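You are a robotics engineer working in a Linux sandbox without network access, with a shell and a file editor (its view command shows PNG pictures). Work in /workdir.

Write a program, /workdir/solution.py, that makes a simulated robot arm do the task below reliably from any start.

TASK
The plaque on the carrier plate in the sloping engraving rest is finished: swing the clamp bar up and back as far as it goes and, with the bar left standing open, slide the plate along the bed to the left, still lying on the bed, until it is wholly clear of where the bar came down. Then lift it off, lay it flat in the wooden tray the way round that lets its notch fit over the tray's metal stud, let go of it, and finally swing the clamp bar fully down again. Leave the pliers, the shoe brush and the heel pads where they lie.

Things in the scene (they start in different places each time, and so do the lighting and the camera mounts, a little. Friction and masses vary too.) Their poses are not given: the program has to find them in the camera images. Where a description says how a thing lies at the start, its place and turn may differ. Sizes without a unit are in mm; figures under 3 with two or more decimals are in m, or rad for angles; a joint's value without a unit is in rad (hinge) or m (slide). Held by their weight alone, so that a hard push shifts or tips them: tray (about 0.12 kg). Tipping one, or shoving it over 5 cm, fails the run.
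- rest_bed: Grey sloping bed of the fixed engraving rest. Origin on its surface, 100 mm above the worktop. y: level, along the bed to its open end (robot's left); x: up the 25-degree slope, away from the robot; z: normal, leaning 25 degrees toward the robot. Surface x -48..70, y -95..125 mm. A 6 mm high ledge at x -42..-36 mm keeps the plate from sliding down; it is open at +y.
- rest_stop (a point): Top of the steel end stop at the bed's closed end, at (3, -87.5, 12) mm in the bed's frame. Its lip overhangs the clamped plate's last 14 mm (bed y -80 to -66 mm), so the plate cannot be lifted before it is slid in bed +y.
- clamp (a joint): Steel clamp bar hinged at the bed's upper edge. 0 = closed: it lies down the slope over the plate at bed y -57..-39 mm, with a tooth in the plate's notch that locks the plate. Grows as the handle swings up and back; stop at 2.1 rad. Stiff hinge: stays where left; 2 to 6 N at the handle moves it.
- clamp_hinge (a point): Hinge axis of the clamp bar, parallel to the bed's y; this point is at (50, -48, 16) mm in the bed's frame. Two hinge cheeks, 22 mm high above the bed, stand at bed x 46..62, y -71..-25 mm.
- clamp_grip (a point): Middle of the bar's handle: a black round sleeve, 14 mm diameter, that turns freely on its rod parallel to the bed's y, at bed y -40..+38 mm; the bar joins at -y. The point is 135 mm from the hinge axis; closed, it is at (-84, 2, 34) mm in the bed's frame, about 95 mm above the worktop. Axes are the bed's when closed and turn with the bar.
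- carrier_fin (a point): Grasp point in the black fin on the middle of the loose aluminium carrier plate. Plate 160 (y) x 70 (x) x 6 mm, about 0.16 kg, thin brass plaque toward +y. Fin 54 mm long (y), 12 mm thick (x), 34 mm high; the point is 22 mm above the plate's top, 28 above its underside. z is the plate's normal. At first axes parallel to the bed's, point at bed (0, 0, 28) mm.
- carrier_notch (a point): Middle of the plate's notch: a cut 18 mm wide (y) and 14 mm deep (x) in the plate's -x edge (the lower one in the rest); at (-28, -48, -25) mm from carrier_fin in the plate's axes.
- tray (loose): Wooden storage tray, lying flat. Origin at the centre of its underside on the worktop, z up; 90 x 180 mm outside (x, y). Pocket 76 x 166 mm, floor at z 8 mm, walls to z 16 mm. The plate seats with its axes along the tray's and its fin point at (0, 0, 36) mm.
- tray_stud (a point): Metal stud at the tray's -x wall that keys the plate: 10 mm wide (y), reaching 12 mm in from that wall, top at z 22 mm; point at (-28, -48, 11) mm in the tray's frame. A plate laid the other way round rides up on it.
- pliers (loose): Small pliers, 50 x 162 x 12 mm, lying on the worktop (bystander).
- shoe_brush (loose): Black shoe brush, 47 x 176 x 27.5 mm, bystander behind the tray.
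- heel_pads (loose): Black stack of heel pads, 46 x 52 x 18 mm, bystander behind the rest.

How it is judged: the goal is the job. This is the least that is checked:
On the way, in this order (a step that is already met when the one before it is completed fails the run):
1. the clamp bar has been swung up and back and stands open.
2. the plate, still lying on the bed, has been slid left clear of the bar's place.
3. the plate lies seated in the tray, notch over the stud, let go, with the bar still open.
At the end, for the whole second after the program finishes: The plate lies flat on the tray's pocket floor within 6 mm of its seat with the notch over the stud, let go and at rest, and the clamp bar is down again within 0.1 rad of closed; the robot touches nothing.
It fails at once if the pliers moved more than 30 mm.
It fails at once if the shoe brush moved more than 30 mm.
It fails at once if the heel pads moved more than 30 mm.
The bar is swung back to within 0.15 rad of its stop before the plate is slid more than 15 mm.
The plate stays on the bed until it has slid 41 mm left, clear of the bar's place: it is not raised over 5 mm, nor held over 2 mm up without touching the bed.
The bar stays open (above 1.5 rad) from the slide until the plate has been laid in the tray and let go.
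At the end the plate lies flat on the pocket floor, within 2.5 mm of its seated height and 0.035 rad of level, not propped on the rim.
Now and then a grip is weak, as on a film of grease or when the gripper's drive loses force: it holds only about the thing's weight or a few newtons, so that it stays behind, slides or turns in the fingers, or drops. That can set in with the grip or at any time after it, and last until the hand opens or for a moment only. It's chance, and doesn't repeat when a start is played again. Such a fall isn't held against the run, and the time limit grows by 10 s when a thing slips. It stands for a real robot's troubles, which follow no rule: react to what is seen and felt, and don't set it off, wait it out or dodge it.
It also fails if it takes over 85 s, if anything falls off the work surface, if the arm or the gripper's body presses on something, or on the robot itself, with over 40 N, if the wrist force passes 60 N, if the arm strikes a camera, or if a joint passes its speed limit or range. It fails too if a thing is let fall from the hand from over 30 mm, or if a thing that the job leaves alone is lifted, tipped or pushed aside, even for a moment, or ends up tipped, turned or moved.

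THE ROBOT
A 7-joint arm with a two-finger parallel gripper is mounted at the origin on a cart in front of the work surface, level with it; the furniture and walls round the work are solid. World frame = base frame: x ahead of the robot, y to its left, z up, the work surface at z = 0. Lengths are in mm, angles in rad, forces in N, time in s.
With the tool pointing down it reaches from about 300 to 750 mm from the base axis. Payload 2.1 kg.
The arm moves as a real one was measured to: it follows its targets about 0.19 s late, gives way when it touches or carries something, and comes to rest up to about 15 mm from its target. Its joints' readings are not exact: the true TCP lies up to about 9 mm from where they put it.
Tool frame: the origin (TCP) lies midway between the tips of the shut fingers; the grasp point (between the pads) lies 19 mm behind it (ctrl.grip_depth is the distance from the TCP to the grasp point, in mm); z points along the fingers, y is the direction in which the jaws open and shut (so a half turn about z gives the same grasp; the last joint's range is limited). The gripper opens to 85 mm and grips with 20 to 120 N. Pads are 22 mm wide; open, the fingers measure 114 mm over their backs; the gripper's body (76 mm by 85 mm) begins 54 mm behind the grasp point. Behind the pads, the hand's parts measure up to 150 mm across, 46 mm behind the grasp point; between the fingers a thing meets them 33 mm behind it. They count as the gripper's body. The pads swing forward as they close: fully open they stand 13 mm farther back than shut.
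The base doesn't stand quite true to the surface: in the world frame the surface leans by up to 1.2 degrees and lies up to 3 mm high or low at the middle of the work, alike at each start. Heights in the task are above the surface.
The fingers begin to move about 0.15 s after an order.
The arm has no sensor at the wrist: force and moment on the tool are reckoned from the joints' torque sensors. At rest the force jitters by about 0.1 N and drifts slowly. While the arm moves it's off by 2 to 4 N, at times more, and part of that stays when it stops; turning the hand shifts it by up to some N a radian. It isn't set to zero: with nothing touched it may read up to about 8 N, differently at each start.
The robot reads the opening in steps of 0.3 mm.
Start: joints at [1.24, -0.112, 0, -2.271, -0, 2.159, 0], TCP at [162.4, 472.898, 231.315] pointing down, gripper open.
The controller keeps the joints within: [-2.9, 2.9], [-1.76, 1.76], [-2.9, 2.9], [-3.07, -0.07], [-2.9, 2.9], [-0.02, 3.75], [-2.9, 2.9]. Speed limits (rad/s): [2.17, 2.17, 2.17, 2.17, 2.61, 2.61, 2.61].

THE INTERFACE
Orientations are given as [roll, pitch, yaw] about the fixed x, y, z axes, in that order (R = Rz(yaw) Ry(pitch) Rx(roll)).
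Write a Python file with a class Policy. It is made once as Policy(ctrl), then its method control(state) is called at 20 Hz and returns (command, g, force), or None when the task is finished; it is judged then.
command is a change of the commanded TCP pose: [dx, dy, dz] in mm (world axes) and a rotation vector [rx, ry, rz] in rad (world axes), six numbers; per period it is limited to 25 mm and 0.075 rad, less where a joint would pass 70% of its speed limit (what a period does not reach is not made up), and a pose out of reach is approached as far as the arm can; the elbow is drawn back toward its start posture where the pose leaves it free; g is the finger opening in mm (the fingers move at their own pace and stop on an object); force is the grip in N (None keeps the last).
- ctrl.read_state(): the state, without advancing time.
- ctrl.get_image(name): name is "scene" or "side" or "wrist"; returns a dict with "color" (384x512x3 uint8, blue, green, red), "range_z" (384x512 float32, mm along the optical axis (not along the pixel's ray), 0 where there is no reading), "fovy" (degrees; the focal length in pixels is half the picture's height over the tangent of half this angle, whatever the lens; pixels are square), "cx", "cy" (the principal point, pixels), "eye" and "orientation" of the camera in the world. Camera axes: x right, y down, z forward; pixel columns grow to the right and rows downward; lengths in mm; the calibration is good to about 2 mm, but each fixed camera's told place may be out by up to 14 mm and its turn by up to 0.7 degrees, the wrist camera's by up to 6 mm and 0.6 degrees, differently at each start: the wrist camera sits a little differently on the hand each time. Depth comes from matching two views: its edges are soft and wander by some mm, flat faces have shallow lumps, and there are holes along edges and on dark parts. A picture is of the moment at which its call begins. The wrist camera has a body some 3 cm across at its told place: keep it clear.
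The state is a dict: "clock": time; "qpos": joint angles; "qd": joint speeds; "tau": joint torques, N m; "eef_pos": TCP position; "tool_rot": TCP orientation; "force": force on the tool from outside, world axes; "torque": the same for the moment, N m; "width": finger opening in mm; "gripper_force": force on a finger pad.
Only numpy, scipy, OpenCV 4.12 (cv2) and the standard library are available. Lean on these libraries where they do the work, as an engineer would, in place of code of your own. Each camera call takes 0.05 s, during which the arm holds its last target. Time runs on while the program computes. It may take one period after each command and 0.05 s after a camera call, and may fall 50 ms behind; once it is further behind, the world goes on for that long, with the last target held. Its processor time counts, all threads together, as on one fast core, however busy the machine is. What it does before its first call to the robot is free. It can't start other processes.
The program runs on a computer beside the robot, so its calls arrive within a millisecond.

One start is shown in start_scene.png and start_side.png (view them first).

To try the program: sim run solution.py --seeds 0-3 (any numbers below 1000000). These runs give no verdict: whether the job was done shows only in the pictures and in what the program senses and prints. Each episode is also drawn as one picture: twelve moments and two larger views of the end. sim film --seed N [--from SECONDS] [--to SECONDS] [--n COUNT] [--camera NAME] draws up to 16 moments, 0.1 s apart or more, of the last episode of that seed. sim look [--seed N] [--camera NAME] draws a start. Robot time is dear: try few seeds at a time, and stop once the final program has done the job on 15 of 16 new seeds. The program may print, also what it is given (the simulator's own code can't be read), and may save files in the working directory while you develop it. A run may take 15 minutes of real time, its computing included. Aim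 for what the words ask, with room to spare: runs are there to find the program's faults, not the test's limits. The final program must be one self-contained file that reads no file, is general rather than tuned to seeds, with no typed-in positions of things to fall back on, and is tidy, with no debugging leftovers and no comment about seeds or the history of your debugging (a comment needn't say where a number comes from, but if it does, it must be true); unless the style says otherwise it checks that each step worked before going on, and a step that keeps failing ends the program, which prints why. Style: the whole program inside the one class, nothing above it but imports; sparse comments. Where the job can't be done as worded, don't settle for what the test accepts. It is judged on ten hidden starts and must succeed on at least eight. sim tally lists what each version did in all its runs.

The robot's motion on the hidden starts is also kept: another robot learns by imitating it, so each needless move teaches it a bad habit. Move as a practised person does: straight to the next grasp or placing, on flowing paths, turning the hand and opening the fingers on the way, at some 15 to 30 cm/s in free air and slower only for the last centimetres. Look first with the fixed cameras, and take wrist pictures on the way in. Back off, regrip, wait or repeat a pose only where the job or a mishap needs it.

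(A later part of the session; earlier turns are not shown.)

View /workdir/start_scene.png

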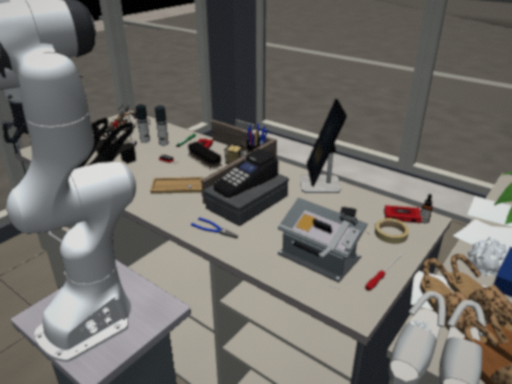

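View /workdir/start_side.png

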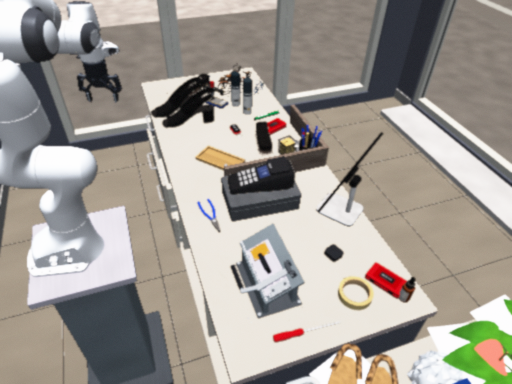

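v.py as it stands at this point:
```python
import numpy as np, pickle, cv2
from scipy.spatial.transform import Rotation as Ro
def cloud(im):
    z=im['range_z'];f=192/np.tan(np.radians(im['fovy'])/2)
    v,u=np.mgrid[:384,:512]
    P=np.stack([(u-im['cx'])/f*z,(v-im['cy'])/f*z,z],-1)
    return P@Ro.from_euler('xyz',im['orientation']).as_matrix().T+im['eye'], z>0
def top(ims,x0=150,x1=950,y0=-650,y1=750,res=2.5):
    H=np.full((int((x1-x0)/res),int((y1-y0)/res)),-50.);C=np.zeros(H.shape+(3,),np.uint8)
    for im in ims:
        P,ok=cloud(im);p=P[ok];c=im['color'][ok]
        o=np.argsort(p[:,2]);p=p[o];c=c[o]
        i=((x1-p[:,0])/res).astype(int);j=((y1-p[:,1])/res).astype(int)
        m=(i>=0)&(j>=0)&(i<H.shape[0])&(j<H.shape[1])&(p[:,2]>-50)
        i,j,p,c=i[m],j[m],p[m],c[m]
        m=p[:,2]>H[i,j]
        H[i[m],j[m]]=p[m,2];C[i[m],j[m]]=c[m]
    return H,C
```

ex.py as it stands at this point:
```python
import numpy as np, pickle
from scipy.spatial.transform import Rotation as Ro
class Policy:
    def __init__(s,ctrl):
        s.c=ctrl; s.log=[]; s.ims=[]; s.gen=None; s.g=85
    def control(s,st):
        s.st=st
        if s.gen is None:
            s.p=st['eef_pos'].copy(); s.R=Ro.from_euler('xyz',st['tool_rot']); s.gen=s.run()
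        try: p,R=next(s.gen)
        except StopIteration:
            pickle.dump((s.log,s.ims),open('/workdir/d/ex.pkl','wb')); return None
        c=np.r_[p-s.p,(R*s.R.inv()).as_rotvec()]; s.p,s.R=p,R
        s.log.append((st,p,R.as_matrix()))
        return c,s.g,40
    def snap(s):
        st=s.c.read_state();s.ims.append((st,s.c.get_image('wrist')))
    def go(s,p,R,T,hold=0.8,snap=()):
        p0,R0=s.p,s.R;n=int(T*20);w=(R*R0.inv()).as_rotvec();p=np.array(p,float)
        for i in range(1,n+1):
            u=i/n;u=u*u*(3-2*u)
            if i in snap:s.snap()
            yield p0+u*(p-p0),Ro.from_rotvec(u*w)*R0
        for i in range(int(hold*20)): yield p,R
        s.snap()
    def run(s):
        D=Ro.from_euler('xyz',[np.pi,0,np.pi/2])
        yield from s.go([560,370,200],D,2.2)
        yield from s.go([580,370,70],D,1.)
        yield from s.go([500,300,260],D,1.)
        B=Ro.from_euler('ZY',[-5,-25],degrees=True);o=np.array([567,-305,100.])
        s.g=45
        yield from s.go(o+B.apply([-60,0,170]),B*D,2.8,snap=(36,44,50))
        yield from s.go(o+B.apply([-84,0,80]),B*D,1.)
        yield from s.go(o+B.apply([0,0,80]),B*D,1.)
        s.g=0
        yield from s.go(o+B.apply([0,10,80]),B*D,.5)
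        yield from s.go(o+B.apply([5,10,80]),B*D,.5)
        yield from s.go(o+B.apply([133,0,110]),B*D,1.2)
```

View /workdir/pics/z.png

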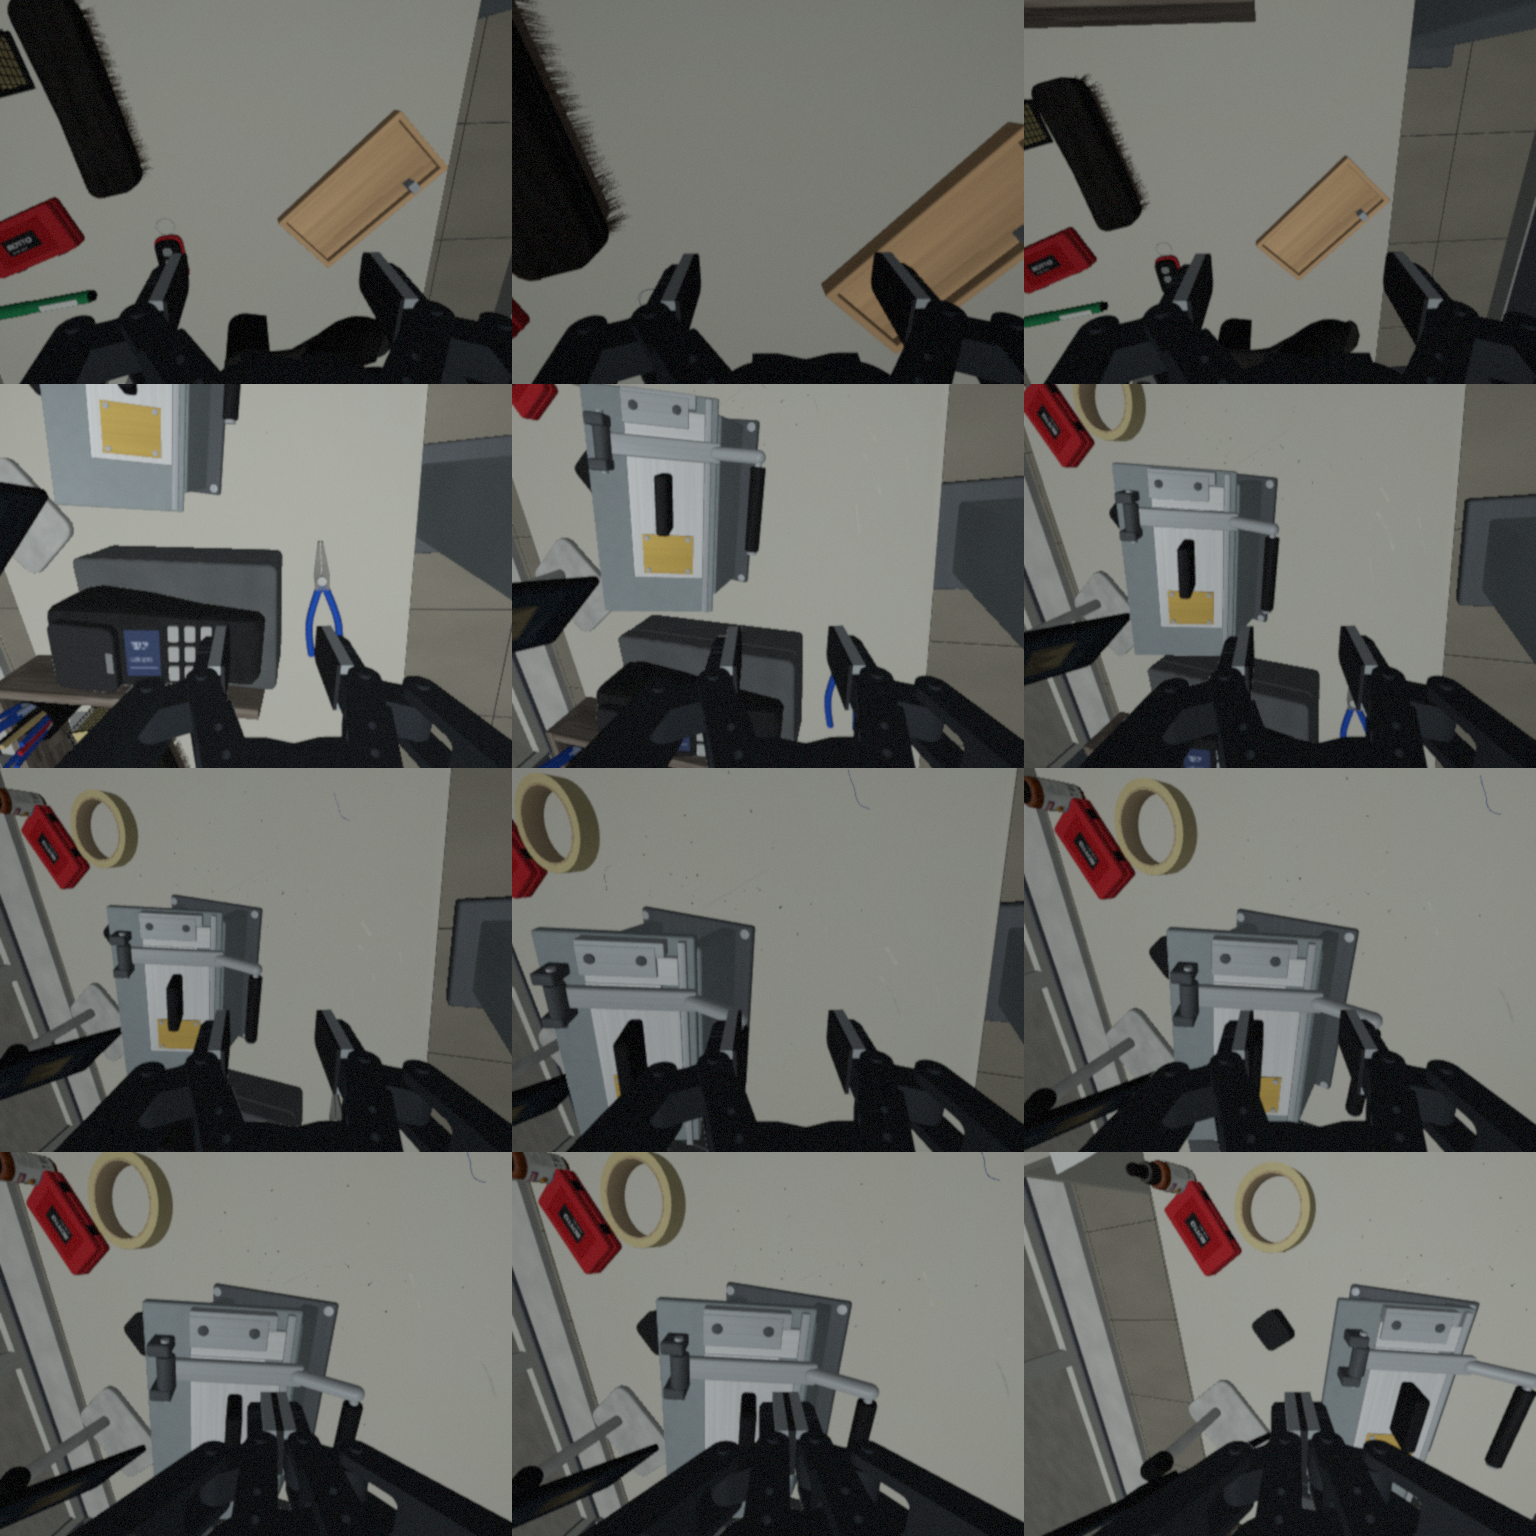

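```bash
cd /workdir; cat > kin.py <<'E'
from v import *
DH=[(0,333,0),(0,0,-np.pi/2),(0,316,np.pi/2),(82.5,0,np.pi/2),(-82.5,384,-np.pi/2),(0,0,np.pi/2),(88,0,np.pi/2)]
def fk(q,L=107+155.8):
    T=np.eye(4);Z=[];O=[]
    for (a,d,al),t in zip(DH,q):
        ca,sa,ct,st=np.cos(al),np.sin(al),np.cos(t),np.sin(t)
        T=T@np.array([[ct,-st,0,a],[st*ca,ct*ca,-sa,-d*sa],[st*sa,ct*sa,ca,d*ca],[0,0,0,1]]);Z.append(T[:3,2]);O.append(T[:3,3])
    p=T[:3,3]+L*T[:3,2]
    return p,T[:3,:3],np.array([np.r_[np.cross(z,p-o),z] for z,o in zip(Z,O)]).T
q0=np.array([1.24,-.112,0,-2.271,0,2.159,0])
def ik(q,p,R,n=60,k=.05):
    for i in range(n):
        a,b,J=fk(q);J=J/np.array([1e3]*3+[1]*3)[:,None]
        e=np.r_[(p-a)/1e3,Ro.from_matrix(R@b.T).as_rotvec()];e*=min(1,.1/max(np.linalg.norm(e),1e-9))
        Jp=np.linalg.pinv(J);q=q+Jp@e+k*(np.eye(7)-Jp@J)@np.array([0,0,-q[2],0,0,0,0])
    return q
if __name__=='__main__':
  np.set_printoptions(precision=2,suppress=True,linewidth=200)
  log,ims=pickle.load(open('d/ex.pkl','rb'))
  print(fk(log[100][0]['qpos'])[0],log[100][0]['eef_pos'],Ro.from_matrix(fk(log[100][0]['qpos'])[1]).as_euler('xyz'),log[100][0]['tool_rot'])
  D=Ro.from_euler('xyz',[np.pi,0,np.pi/2])
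  for o in ([510,-340],[510,-200],[640,-340],[640,-200]):
    for yaw in (-25,15):
      B=Ro.from_euler('ZY',[yaw,-25],degrees=True)
      for loc,tilt in (([-84,0,15],25),([-84,0,15],12),([0,0,14],25),([133,0,105],25)):
        R=(Ro.from_euler('ZY',[yaw,-tilt],degrees=True)*D).as_matrix()
        print(o,yaw,loc,tilt,ik(np.array([-.4,.1,0,-2.3,0,2.4,-2]),np.r_[o,100]+B.apply(loc),R,200))
  from scipy.optimize import least_squares
  from scipy.signal import lsim
  t=np.array([l[0]['clock'] for l in log]);P=np.array([l[1] for l in log]);X=np.array([l[0]['eef_pos'] for l in log])
  tt=np.arange(0,t[-1]+.01,.005);U=P[np.searchsorted(t,tt+1e-6)-1]-P[0]
  def r(a):
    return np.concatenate([np.interp(t-a[0],tt,lsim(([1],[1/a[1]**2,2*a[2]/a[1],1]),U[:,i],tt)[1])+P[0,i]-X[:,i]+a[3+i] for i in range(3)])
  s=least_squares(r,[.05,12,.8,0,0,0]);print(s.x,np.std(s.fun))
E
python3 kin.py
```

```text
[574.65 368.26  85.8 ] [574.42 368.24  68.2 ] [-3.13  0.    1.56] [-3.13  0.    1.56]
[510, -340] -25 [-84, 0, 15] 25 [-0.48  0.24  0.03 -2.46  1.3   3.14 -2.89]
[510, -340] -25 [-84, 0, 15] 12 [-0.6   0.21 -0.   -2.47  0.14  2.88 -1.87]
[510, -340] -25 [0, 0, 14] 25 [-0.55  0.28  0.01 -2.36  0.49  3.06 -2.16]
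[510, -340] -25 [133, 0, 105] 25 [-0.58  0.21 -0.   -2.03  0.13  2.66 -1.82]
[510, -340] 15 [-84, 0, 15] 25 [-0.76  0.3   0.   -2.3   0.91  2.67 -3.4 ]
[510, -340] 15 [-84, 0, 15] 12 [-0.73  0.3  -0.   -2.27  0.38  2.66 -2.89]
[510, -340] 15 [0, 0, 14] 25 [-0.65  0.31  0.   -2.19  0.78  2.65 -3.15]
[510, -340] 15 [133, 0, 105] 25 [-0.58  0.21  0.   -1.97  0.49  2.41 -2.74]
[510, -200] -25 [-84, 0, 15] 25 [-0.26  0.11 -0.01 -2.82  0.32  3.37 -1.72]
[510, -200] -25 [-84, 0, 15] 12 [-0.37  0.07 -0.   -2.69 -0.08  2.97 -1.43]
[510, -200] -25 [0, 0, 14] 25 [-0.38  0.14 -0.06 -2.58 -0.42  3.16 -1.16]
[510, -200] -25 [133, 0, 105] 25 [-0.38  0.03 -0.   -2.27 -0.06  2.73 -1.46]
[510, -200] 15 [-84, 0, 15] 25 [-0.47  0.12  0.   -2.57  1.2   2.83 -3.43]
[510, -200] 15 [-84, 0, 15] 12 [-0.48  0.12  0.   -2.56  0.45  2.81 -2.72]
[510, -200] 15 [0, 0, 14] 25 [-0.38  0.15  0.   -2.45  0.94  2.83 -3.08]
[510, -200] 15 [133, 0, 105] 25 [-0.35  0.03  0.   -2.23  0.46  2.57 -2.54]
[640, -340] -25 [-84, 0, 15] 25 [-0.48  0.43  0.01 -2.24  0.25  3.11 -1.85]
[640, -340] -25 [-84, 0, 15] 12 [-0.49  0.45 -0.   -2.07  0.04  2.73 -1.66]
[640, -340] -25 [0, 0, 14] 25 [-0.48  0.52 -0.01 -1.96  0.11  2.92 -1.72]
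[640, -340] -25 [133, 0, 105] 25 [-0.49  0.54 -0.   -1.53  0.04  2.5  -1.65]
[640, -340] 15 [-84, 0, 15] 25 [-0.63  0.51  0.01 -1.98  0.76  2.65 -3.1 ]
[640, -340] 15 [-84, 0, 15] 12 [-0.61  0.53  0.   -1.89  0.28  2.55 -2.66]
[640, -340] 15 [0, 0, 14] 25 [-0.55  0.56  0.01 -1.8   0.61  2.59 -2.87]
[640, -340] 15 [133, 0, 105] 25 [-0.49  0.55  0.   -1.47  0.4   2.3  -2.55]
[640, -200] -25 [-84, 0, 15] 25 [-0.08  0.33 -0.23 -2.42 -0.3   3.18 -1.11]
[640, -200] -25 [-84, 0, 15] 12 [-0.28  0.33 -0.   -2.27 -0.09  2.81 -1.33]
[640, -200] -25 [0, 0, 14] 25 [-0.29  0.4  -0.03 -2.17 -0.27  2.99 -1.19]
[640, -200] -25 [133, 0, 105] 25 [-0.31  0.37 -0.   -1.79 -0.1   2.59 -1.37]
[640, -200] 15 [-84, 0, 15] 25 [-0.38  0.36  0.01 -2.24  0.95  2.83 -3.08]
[640, -200] 15 [-84, 0, 15] 12 [-0.4   0.37  0.   -2.18  0.3   2.7  -2.49]
[640, -200] 15 [0, 0, 14] 25 [-0.33  0.41  0.01 -2.07  0.69  2.77 -2.77]
[640, -200] 15 [133, 0, 105] 25 [-0.29  0.37  0.   -1.76  0.37  2.47 -2.38]
[ 0.1   9.18  0.59 -1.7   2.75 -2.4 ] 4.188769571722259
```

```bash
cd /workdir; cat > g.py <<'E'
from kin import *
np.set_printoptions(precision=2,suppress=True,linewidth=200)
log,ims=pickle.load(open('d/ex.pkl','rb'))
out=[];out2=[]
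for k in (4,5,6):
    im=ims[k][1];P,ok=cloud(im)
    hsv=cv2.cvtColor(im['color'],cv2.COLOR_BGR2HSV)
    o=(hsv[...,0]>8)&(hsv[...,0]<32)&(hsv[...,1]>100)&(hsv[...,2]>70)&ok&(abs(P[...,2]-105)<30)&(abs(P[...,1]+180)<60)
    c=np.median(P[o],0)
    p=P[ok&(np.linalg.norm(P-c,axis=2)<150)&(P[...,2]>70)]
    B=Ro.from_euler('ZY',[-17,-25],degrees=True).as_matrix()
    for t in (8,5,3,2,2,2):
        q=(p-c)@B;m=(abs(q[:,2]+1)<t)&(abs(q[:,0])<33)&(q[:,1]>-85)&(q[:,1]<25)
        a=np.linalg.lstsq(np.c_[q[m,:2],np.ones(m.sum())],q[m,2],rcond=None)[0]
        B=B@Ro.from_rotvec([a[1],-a[0],0]).as_matrix()
    print(c,Ro.from_matrix(B).as_euler('ZYX',degrees=True),a)
    o0=c-B@[0,50,7]
    f=192/np.tan(np.radians(im['fovy'])/2);Rc=Ro.from_euler('xyz',im['orientation']).as_matrix()
    y,x=np.mgrid[140:-110:-1/3,-110:80:1/3]
    X=(np.stack([x,y,0*x+6.5],-1)@B.T+o0-im['eye'])@Rc
    u=(X[...,0]/X[...,2]*f+im['cx']).astype('f4');v=(X[...,1]/X[...,2]*f+im['cy']).astype('f4')
    w=cv2.remap(im['color'],u,v,cv2.INTER_CUBIC)
    for g in range(-100,140,20):
        w[(140-g)*3-1,::6]=(0,0,255)
        if g<80:w[::6,(g+110)*3]=(0,0,255)
    out.append(w)
    q=((P-o0)@B)[ok]
    w=np.zeros((570,570,3),'u1')
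    for (lo,hi),col in (((-54,-42),(0,255,0)),((-20,20),(255,255,255)),((90,115),(0,128,255))):
        s=q[(q[:,1]>lo)&(q[:,1]<hi)&(abs(q[:,0]+15)<94)&(abs(q[:,2]-20)<90)]
        w[((115-s[:,2])*3).astype(int),((s[:,0]+110)*3).astype(int)]=col
    for g in range(-100,80,20): w[::6,(g+110)*3]=(0,0,255)
    for g in range(-40,100,20): w[(115-g)*3,::6]=(0,0,255)
    out2.append(w[150:450])
cv2.imwrite('pics/z.png',np.vstack([np.hstack(out),np.hstack(out2)]))
D=Ro.from_euler('xyz',[np.pi,0,np.pi/2])
for o in ([510,-340],[510,-200],[640,-340],[640,-200]):
    for yaw in (-20,-5,5,15):
      B=Ro.from_euler('ZY',[yaw,-25],degrees=True);dl=yaw-np.degrees(np.arctan2(o[1],o[0]));r=[]
      lean=np.clip(.6*(dl-15),0,20)
      for loc,tilt in (([-84,0,15],15),([0,0,14],25),([133,0,105],15)):
        R=(Ro.from_euler('ZYX',[yaw,-tilt,-lean],degrees=True)*D).as_matrix()
        r.append(ik(np.array([-.4,.1,0,-2.3,0,2.4,-2]),np.r_[o,100]+B.apply(loc),R,200)[4:])
      print(o,yaw,'%.0f'%lean,*r)
E
sed -i 's/107+155.8/280.4/' kin.py; python3 g.py
```

View /workdir/pics/z.png

```text
[ 600.72 -180.97  119.57] [-17.03 -26.6    2.83] [-0.    0.   -0.68]
[ 597.77 -180.65  117.49] [-17.03 -26.75   2.59] [-0.  -0.  -0.6]
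[ 596.14 -180.96  116.67] [-17.02 -26.29   2.7 ] [-0.    0.   -0.85]
[510, -340] -20 0 [ 0.29  2.91 -2.11] [ 0.59  2.99 -2.34] [ 0.08  2.34 -1.85]
[510, -340] -5 8 [ 0.11  2.99 -2.22] [ 0.58  3.05 -2.56] [-0.03  2.42 -1.97]
[510, -340] 5 14 [-0.01  3.09 -2.3 ] [ 0.74  3.11 -2.84] [-0.11  2.52 -2.05]
[510, -340] 15 20 [-0.03  3.2  -2.47] [ 1.09  3.17 -3.33] [-0.18  2.64 -2.13]
[510, -200] -20 0 [ 0.05  3.01 -1.64] [ 0.15  3.14 -1.72] [ 0.01  2.42 -1.6 ]
[510, -200] -5 1 [ 0.38  2.97 -2.24] [ 0.79  3.04 -2.55] [ 0.08  2.41 -1.89]
[510, -200] 5 7 [ 0.21  3.03 -2.27] [ 0.8   3.09 -2.71] [-0.01  2.47 -1.95]
[510, -200] 15 13 [ 0.07  3.13 -2.34] [ 1.03  3.14 -3.05] [-0.1   2.55 -2.01]
[640, -340] -20 0 [ 0.12  2.78 -1.84] [ 0.23  2.88 -1.91] [ 0.04  2.14 -1.72]
[640, -340] -5 5 [ 0.11  2.8  -2.11] [ 0.33  2.88 -2.25] [ 0.02  2.19 -1.94]
[640, -340] 5 11 [ 0.01  2.87 -2.2 ] [ 0.3   2.94 -2.38] [-0.05  2.29 -2.03]
[640, -340] 15 17 [-0.05  2.98 -2.32] [ 0.34  3.02 -2.58] [-0.11  2.42 -2.13]
[640, -200] -20 0 [-0.05  2.87 -1.47] [-0.09  2.99 -1.44] [-0.02  2.27 -1.52]
[640, -200] -5 0 [ 0.21  2.84 -2.01] [ 0.41  2.94 -2.16] [ 0.07  2.26 -1.82]
[640, -200] 5 4 [ 0.15  2.87 -2.14] [ 0.42  2.95 -2.33] [ 0.02  2.29 -1.93]
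[640, -200] 15 10 [ 0.03  2.95 -2.21] [ 0.4   3.01 -2.46] [-0.05  2.38 -2.01]
```

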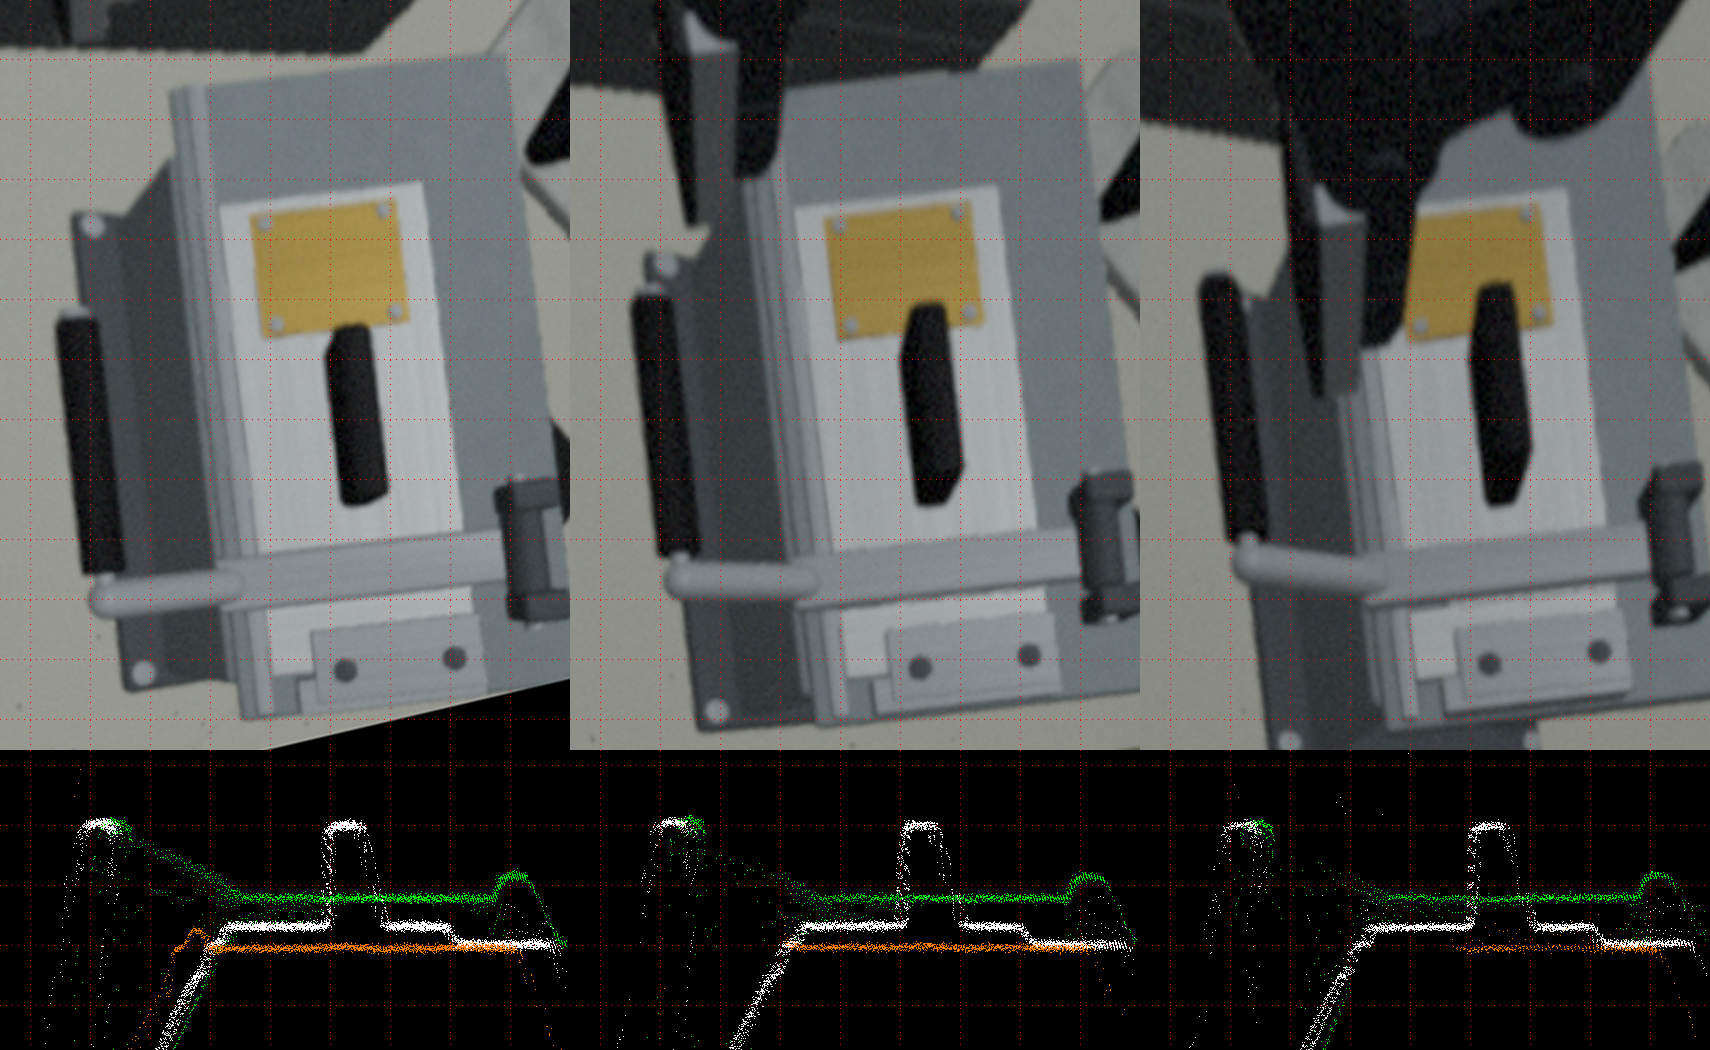

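```bash
cd /workdir; cat > g2.py <<'E'
from kin import *
np.set_printoptions(precision=4,suppress=True,linewidth=200)
log,ims=pickle.load(open('d/ex.pkl','rb'))
o=[]
for k,(st,im) in enumerate(ims):
    P,ok=cloud(im)
    m=ok&(abs(P[...,2])<35)&(P[...,0]>380)&(P[...,0]<800)&(abs(P[...,1])<500)
    p=P[m][::7];A=np.c_[p[:,:2]-im['eye'][:2],np.ones(len(p))];kk=np.ones(len(p),bool)
    for t in (15,8,5,3,3):
        c=np.linalg.lstsq(A[kk],p[kk,2],rcond=None)[0];kk=abs(A@c-p[:,2])<t
    print(k,im['eye'],c,np.std((A@c-p[:,2])[kk]), 'finger depth',np.median(im['range_z'][262:275,270:290]))
    h=P[...,2]-(P[...,:2]-im['eye'][:2])@c[:2]-c[2]
    o.append(cv2.applyColorMap(np.clip(h*20+128,0,255).astype('u1'),cv2.COLORMAP_TURBO)*ok[...,None])
    if k in(0,2):
        hsv=cv2.cvtColor(im['color'],cv2.COLOR_BGR2HSV)
        t=(hsv[...,0]>8)&(hsv[...,0]<32)&(hsv[...,1]>60)&(hsv[...,2]>50)&(h>-10)&(P[...,0]<520)
        t=cv2.morphologyEx(t.astype('u1'),cv2.MORPH_OPEN,np.ones((3,3)))>0
        d=P[t&ok]-im['eye'];s=(c[2]+16-im['eye'][2])/(d[:,2]-d[:,:2]@c[:2]);q=d*s[:,None]+im['eye']
        print(cv2.minAreaRect(q[:,:2].astype('f4')),np.median(h[t&ok]))
cv2.imwrite('pics/z.png',np.vstack([np.hstack(o[i:i+3]) for i in range(0,12,3)]))
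E
python3 g2.py
```

View /workdir/pics/z.png

```text
0 [565.3702 289.3428 338.846 ] [ 0.0324 -0.01    8.24  ] 0.8050586869819757 finger depth 385.51013
((446.04229736328125, 402.95977783203125), (177.35044860839844, 93.53388977050781), 45.20792007446289) 8.266762002947798
1 [583.7887 289.0083 210.5506] [ 0.032  -0.0093  7.4214] 0.7051044766313974 finger depth 236.47025
2 [509.2863 223.1895 398.8043] [ 0.0321 -0.0106  8.4039] 0.8504752986258495 finger depth 447.12274
((445.4395446777344, 402.98699951171875), (177.5719757080078, 92.79190826416016), 45.1771240234375) 8.358758302267121
3 [ 440.8436 -128.3973  378.1419] [ 0.0275 -0.0192  9.996 ] 0.8502349240647025 finger depth 391.08545
4 [ 410.8947 -241.4136  371.1881] [ 0.0246 -0.0222 10.546 ] 0.8501449764335642 finger depth 367.281
5 [ 389.0541 -307.1314  364.2589] [ 0.0229 -0.0242 10.8304] 0.8291066323176935 finger depth 426.2567
6 [ 379.2259 -363.0388  357.4593] [ 0.0214 -0.0258 11.3143] 0.8241567058080782 finger depth 424.7918
7 [ 396.3006 -365.218   265.5282] [ 0.0212 -0.0248 10.9622] 0.7225552261093737 finger depth 312.3529
8 [ 470.7803 -372.3202  302.3534] [ 0.0214 -0.0266 12.545 ] 0.794844260913527 finger depth 249.24164
9 [ 475.9891 -364.9279  300.9521] [ 0.022  -0.0268 12.5842] 0.8000696084289041 finger depth 126.69127
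10 [ 477.8712 -363.754   301.792 ] [ 0.0218 -0.0272 12.6227] 0.7957894139122419 finger depth 126.71058
11 [ 578.6312 -381.6534  384.6945] [ 0.022  -0.0294 14.967 ] 0.8893380135471639 finger depth 127.1765
```

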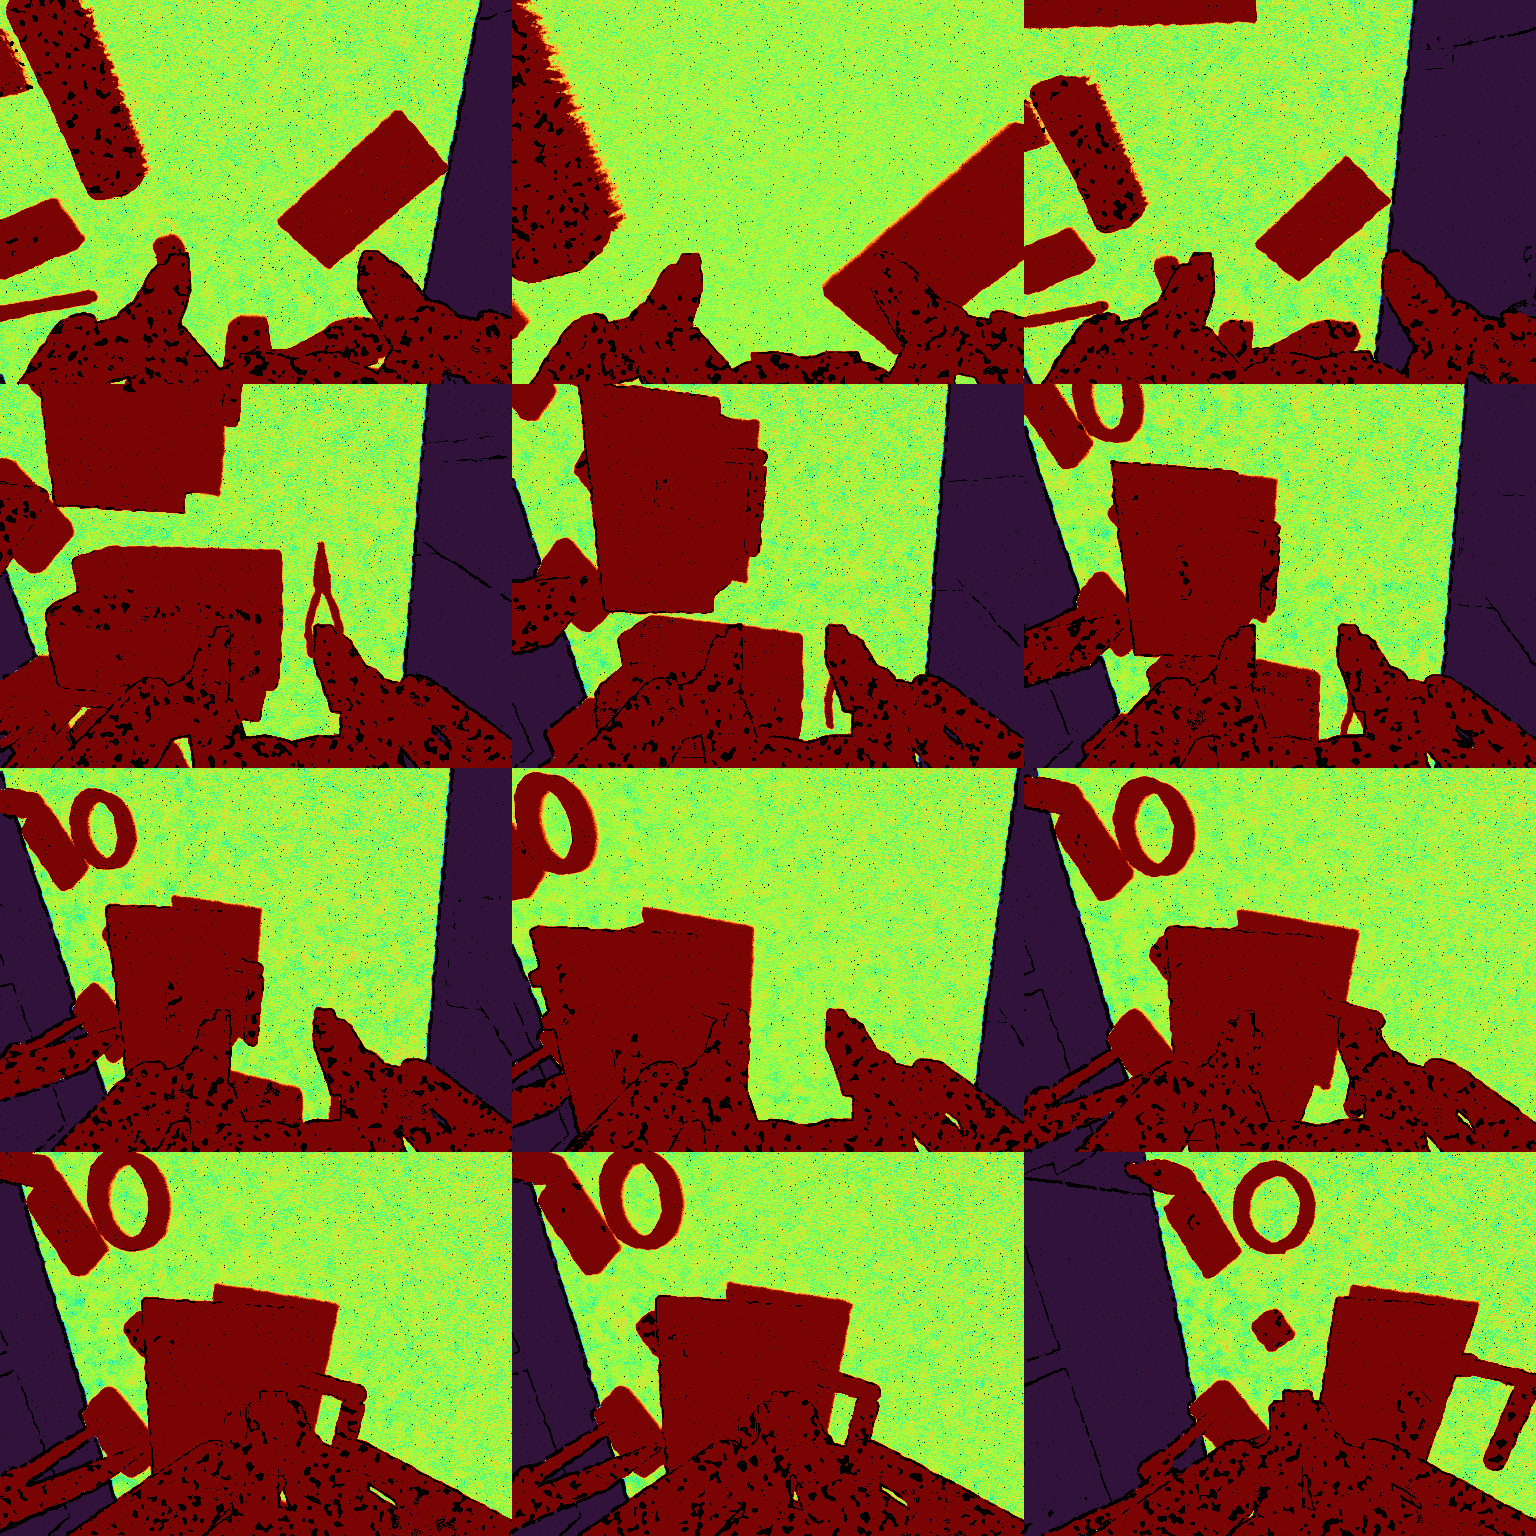

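```bash
cd /workdir; python3 - <<'E'
s=open('ex.py').read()
s=s[:s.index("        yield from s.go([560")].replace('d/ex.pkl','d/ex2.pkl')+'''
        B=lambda y,l=0:Ro.from_euler('ZYX',[y,-25,-l],degrees=True)
        yield from s.go([420,100,280],D,2,0)
        yield from s.go([490,-340,200],B(5)*D,2.2,3)
        yield from s.go([490,-340,200],B(15)*D,1,2)
        yield from s.go([490,-340,200],B(25)*D,1,2)
        yield from s.go([490,-340,200],B(15,12)*D,1,2)
'''
open('ex2.py','w').write(s)
E
sim run ex2.py --seeds 1; python3 -c "
from v import *
log,ims=pickle.load(open('d/ex2.pkl','rb'))
np.set_printoptions(precision=2,suppress=True,linewidth=200)
for st,p,R in log[70::6]:
  print('%.2f'%st['clock'],st['eef_pos']-p,np.degrees((Ro.from_euler('xyz',st['tool_rot'])*Ro.from_matrix(R).inv()).as_rotvec()),st['qpos'])"
```

```text
seed 1: ran (17.75 s)
  peaks (forces smoothed over 0.04 s; joint_speed as a share of its limit): {'wrist_N': 1.19, 'joint_speed': 0.7}
seed 1 drawn, picture: /workdir/pics/film_8_1.png
1 run
3.55 [-17.49  69.52  11.71] [ 0.9   4.19 -1.18] [ 0.3  -0.37 -0.72 -2.54 -0.17  2.48 -1.91]
3.85 [-20.23  56.91   6.63] [ 2.29  3.01 -0.99] [ 0.33 -0.24 -0.9  -2.47  0.11  2.58 -2.3 ]
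4.15 [-11.97  29.87   3.65] [ 1.89  0.52 -0.91] [ 0.35 -0.06 -1.   -2.37  0.5   2.59 -2.68]
4.45 [-4.91  4.66 -2.66] [-0.13  0.6  -0.74] [ 0.26  0.05 -0.93 -2.3   0.63  2.57 -2.81]
4.75 [-3.56  3.79 -4.81] [-0.11  0.77 -0.69] [ 0.16  0.06 -0.83 -2.29  0.63  2.57 -2.81]
5.05 [-2.85  3.66 -5.68] [ 0.11  0.69 -0.71] [ 0.07  0.06 -0.74 -2.29  0.63  2.57 -2.81]
5.35 [-2.01  3.92 -6.35] [ 0.32  0.6  -0.68] [-0.01  0.06 -0.66 -2.29  0.63  2.57 -2.81]
5.65 [-1.34  4.05 -6.85] [ 0.5   0.52 -0.68] [-0.08  0.06 -0.59 -2.29  0.63  2.57 -2.81]
5.95 [-0.77  4.25 -7.23] [ 0.67  0.43 -0.67] [-0.15  0.06 -0.53 -2.29  0.63  2.57 -2.81]
6.25 [-0.57  4.17 -7.62] [ 0.71  0.44 -0.54] [-0.2   0.06 -0.47 -2.29  0.62  2.57 -2.81]
6.55 [-0.48  4.11 -7.95] [ 0.75  0.45 -0.42] [-0.25  0.06 -0.42 -2.28  0.62  2.57 -2.81]
6.85 [-0.37  4.1  -8.2 ] [ 0.78  0.45 -0.32] [-0.3   0.06 -0.37 -2.28  0.62  2.57 -2.81]
7.15 [-0.3   4.1  -8.42] [ 0.81  0.45 -0.22] [-0.34  0.06 -0.33 -2.28  0.62  2.57 -2.81]
7.50 [-0.25  4.06 -8.38] [ 0.83  0.44 -1.7 ] [-0.38  0.06 -0.29 -2.28  0.61  2.57 -2.81]
7.80 [ 0.3   3.65 -7.15] [ 0.38  0.3  -4.42] [-0.42  0.06 -0.26 -2.28  0.61  2.56 -2.83]
8.10 [ 1.14  5.96 -5.54] [ 0.33  0.11 -5.02] [-0.65  0.06 -0.03 -2.27  0.6   2.54 -2.88]
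8.40 [-2.63  4.77 -4.25] [ 0.24  0.26 -4.06] [-1.08  0.06  0.39 -2.27  0.56  2.53 -2.88]
8.70 [-3.61  4.01 -3.28] [ 0.22  0.19 -3.74] [-1.16  0.06  0.47 -2.27  0.55  2.53 -2.89]
9.00 [-2.55  5.52 -3.23] [ 0.22  0.19 -3.57] [-1.16  0.06  0.47 -2.27  0.55  2.53 -2.89]
9.30 [-2.52  5.52 -3.2 ] [ 0.22  0.18 -3.56] [-1.16  0.06  0.47 -2.27  0.55  2.53 -2.89]
9.60 [-2.52  5.54 -3.2 ] [ 0.22  0.18 -3.56] [-1.16  0.06  0.47 -2.27  0.55  2.53 -2.89]
9.90 [-2.53  5.54 -3.22] [ 0.22  0.18 -3.57] [-1.16  0.06  0.47 -2.27  0.55  2.53 -2.89]
10.20 [-2.57  5.51 -3.24] [ 0.22  0.19 -3.57] [-1.16  0.06  0.47 -2.27  0.55  2.53 -2.89]
10.55 [-2.23  6.12 -3.25] [ 0.19  0.2  -4.98] [-1.17  0.06  0.49 -2.27  0.55  2.53 -2.89]
10.85 [-3.43  7.92 -5.27] [-0.34  0.74 -6.58] [-1.49  0.08  0.8  -2.26  0.49  2.52 -2.89]
11.15 [-6.35  4.44 -6.45] [-0.61  1.19 -6.34] [-1.75  0.15  1.05 -2.24  0.38  2.5  -2.89]
11.45 [-4.05  3.33 -5.74] [-0.44  0.89 -4.08] [-1.83  0.2   1.13 -2.22  0.31  2.49 -2.89]
11.75 [-2.14  3.58 -5.41] [-0.18  0.59 -3.72] [-1.84  0.21  1.14 -2.22  0.3   2.49 -2.89]
12.05 [-1.77  4.04 -5.26] [-0.18  0.58 -3.66] [-1.84  0.21  1.14 -2.22  0.3   2.49 -2.89]
12.35 [-1.75  4.01 -5.23] [-0.19  0.58 -3.66] [-1.84  0.21  1.14 -2.22  0.3   2.49 -2.89]
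12.65 [-1.76  4.01 -5.24] [-0.19  0.58 -3.66] [-1.84  0.21  1.14 -2.22  0.3   2.49 -2.89]
12.95 [-1.76  4.01 -5.25] [-0.19  0.58 -3.66] [-1.84  0.21  1.14 -2.22  0.3   2.49 -2.89]
13.25 [-1.77  4.02 -5.26] [-0.19  0.58 -3.66] [-1.84  0.21  1.14 -2.22  0.3   2.49 -2.89]
13.60 [-1.7   4.05 -5.15] [ 1.44  1.1  -1.32] [-1.84  0.21  1.14 -2.22  0.3   2.49 -2.89]
13.90 [ 2.73  2.79 -2.22] [4.92 1.1  3.54] [-1.86  0.21  1.18 -2.24  0.33  2.53 -2.89]
14.20 [ 6.84  5.88 -1.76] [ 5.12 -0.    3.43] [-1.89  0.12  1.24 -2.32  0.45  2.67 -2.88]
14.50 [ 2.2   7.48 -3.56] [ 2.1   0.12 -0.22] [-1.89  0.03  1.27 -2.38  0.53  2.77 -2.86]
14.80 [-1.21  5.75 -4.63] [ 1.43  0.49 -1.05] [-1.81  0.01  1.19 -2.39  0.54  2.78 -2.85]
15.10 [-1.55  5.17 -5.33] [ 1.39  0.55 -1.13] [-1.69  0.01  1.07 -2.39  0.54  2.78 -2.85]
15.40 [-1.51  5.14 -5.91] [ 1.35  0.6  -1.15] [-1.58  0.01  0.96 -2.39  0.54  2.78 -2.85]
15.70 [-1.61  4.95 -6.41] [ 1.31  0.65 -1.17] [-1.48  0.01  0.86 -2.39  0.54  2.78 -2.85]
16.00 [-1.67  4.83 -6.82] [ 1.28  0.7  -1.2 ] [-1.39  0.01  0.77 -2.39  0.54  2.78 -2.85]
16.30 [-1.76  4.69 -7.19] [ 1.25  0.74 -1.22] [-1.31  0.01  0.69 -2.39  0.54  2.79 -2.85]
```

```bash
cd /workdir; cat > g3.py <<'E'
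from kin import *
np.set_printoptions(precision=2,suppress=True,linewidth=200)
D=Ro.from_euler('xyz',[np.pi,0,np.pi/2])
L=(-20,0,10,15,20,25,30);print(L)
for o in ([520,-330],[520,-210],[570,-330],[570,-210],[630,-330],[630,-210]):
    for yaw in (-12,0,6,12):
      B=Ro.from_euler('ZY',[yaw,-25],degrees=True);dl=yaw-np.degrees(np.arctan2(o[1],o[0]));r=[];r2=[]
      for lean in L:
        R=(Ro.from_euler('ZYX',[yaw,-25,-lean],degrees=True)*D).as_matrix()
        r.append(ik(np.array([-.4,.1,0,-2.3,0,2.4,-2]),np.r_[o,100]+B.apply([0,0,16]),R,150)[6])
      for tilt,lean in ((15,0),(10,0),(15,10),(15,20)):
        R=(Ro.from_euler('ZYX',[yaw,-tilt,-lean],degrees=True)*D).as_matrix()
        r2.append(ik(np.array([-.4,.1,0,-2.3,0,2.4,-2]),np.r_[o,100]+B.apply([-84,0,16]),R,150)[6])
      print(o,yaw,'%.0f'%dl,np.array(r),np.array(r2))
E
python3 g3.py
```

```text
(-20, 0, 10, 15, 20, 25, 30)
[520, -330] -12 20 [-2.84 -2.55 -1.79 -1.11 -0.75 -0.56 -0.43] [-2.33 -2.16 -1.67 -0.95]
[520, -330] 0 32 [-2.95 -2.84 -2.64 -2.13 -1.15 -0.63 -0.43] [-2.65 -2.46 -2.28 -1.21]
[520, -330] 6 38 [-3.01 -2.96 -2.89 -2.72 -2.05 -1.73 -0.39] [-2.78 -2.59 -2.56 -1.45]
[520, -330] 12 44 [-3.06 -3.06 -3.06 -3.08 -2.45 -2.26 -2.17] [-2.9  -2.72 -2.8  -2.05]
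[520, -210] -12 10 [-2.83 -2.29 -0.93 -0.64 -0.48 -0.38 -0.31] [-2.02 -1.88 -1.16 -0.69]
[520, -210] 0 22 [-2.93 -2.71 -1.87 -0.92 -0.59 -0.42 -0.32] [-2.45 -2.23 -1.68 -0.84]
[520, -210] 6 28 [-2.98 -2.85 -2.57 -1.25 -0.65 -0.43 -0.3 ] [-2.61 -2.39 -2.05 -0.93]
[520, -210] 12 34 [-3.03 -2.97 -2.89 -2.36 -0.72 -0.4  -0.26] [-2.76 -2.54 -2.43 -1.05]
[570, -330] -12 18 [-2.76 -2.39 -1.68 -1.18 -0.85 -0.65 -0.52] [-2.21 -2.07 -1.62 -1.  ]
[570, -330] 0 30 [-2.87 -2.71 -2.4  -1.94 -1.28 -0.79 -0.57] [-2.54 -2.37 -2.15 -1.29]
[570, -330] 6 36 [-2.93 -2.84 -2.68 -2.38 -1.84 -1.05 -0.58] [-2.68 -2.51 -2.41 -1.53]
[570, -330] 12 42 [-2.98 -2.95 -2.89 -2.78 -2.31 -1.99 -1.93] [-2.8  -2.64 -2.64 -1.94]
[570, -210] -12 8 [-2.74 -2.09 -1.01 -0.73 -0.57 -0.46 -0.38] [-1.91 -1.82 -1.18 -0.74]
[570, -210] 0 20 [-2.85 -2.56 -1.74 -1.05 -0.72 -0.53 -0.41] [-2.33 -2.16 -1.64 -0.92]
[570, -210] 6 26 [-2.91 -2.72 -2.25 -1.43 -0.82 -0.57 -0.42] [-2.51 -2.31 -1.95 -1.03]
[570, -210] 12 32 [-2.96 -2.85 -2.65 -2.07 -1.   -0.59 -0.4 ] [-2.66 -2.46 -2.27 -1.18]
[630, -330] -12 16 [-2.65 -2.21 -1.61 -1.25 -0.96 -0.77 -0.63] [-2.09 -1.99 -1.59 -1.08]
[630, -330] 0 28 [-2.77 -2.56 -2.19 -1.83 -1.38 -0.97 -0.73] [-2.42 -2.28 -2.04 -1.38]
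[630, -330] 6 34 [-2.83 -2.7  -2.46 -2.17 -1.74 -1.19 -0.78] [-2.56 -2.42 -2.27 -1.6 ]
[630, -330] 12 40 [-2.89 -2.82 -2.69 -2.5  -2.14 -1.68 -1.14] [-2.69 -2.55 -2.49 -1.91]
[630, -210] -12 6 [-2.63 -1.9  -1.1  -0.84 -0.67 -0.56 -0.47] [-1.81 -1.75 -1.22 -0.82]
[630, -210] 0 18 [-2.75 -2.39 -1.69 -1.2  -0.87 -0.67 -0.54] [-2.21 -2.08 -1.63 -1.02]
[630, -210] 6 24 [-2.81 -2.56 -2.04 -1.53 -1.02 -0.74 -0.56] [-2.38 -2.23 -1.89 -1.15]
[630, -210] 12 30 [-2.87 -2.71 -2.39 -1.94 -1.3  -0.82 -0.58] [-2.54 -2.37 -2.15 -1.32]
```

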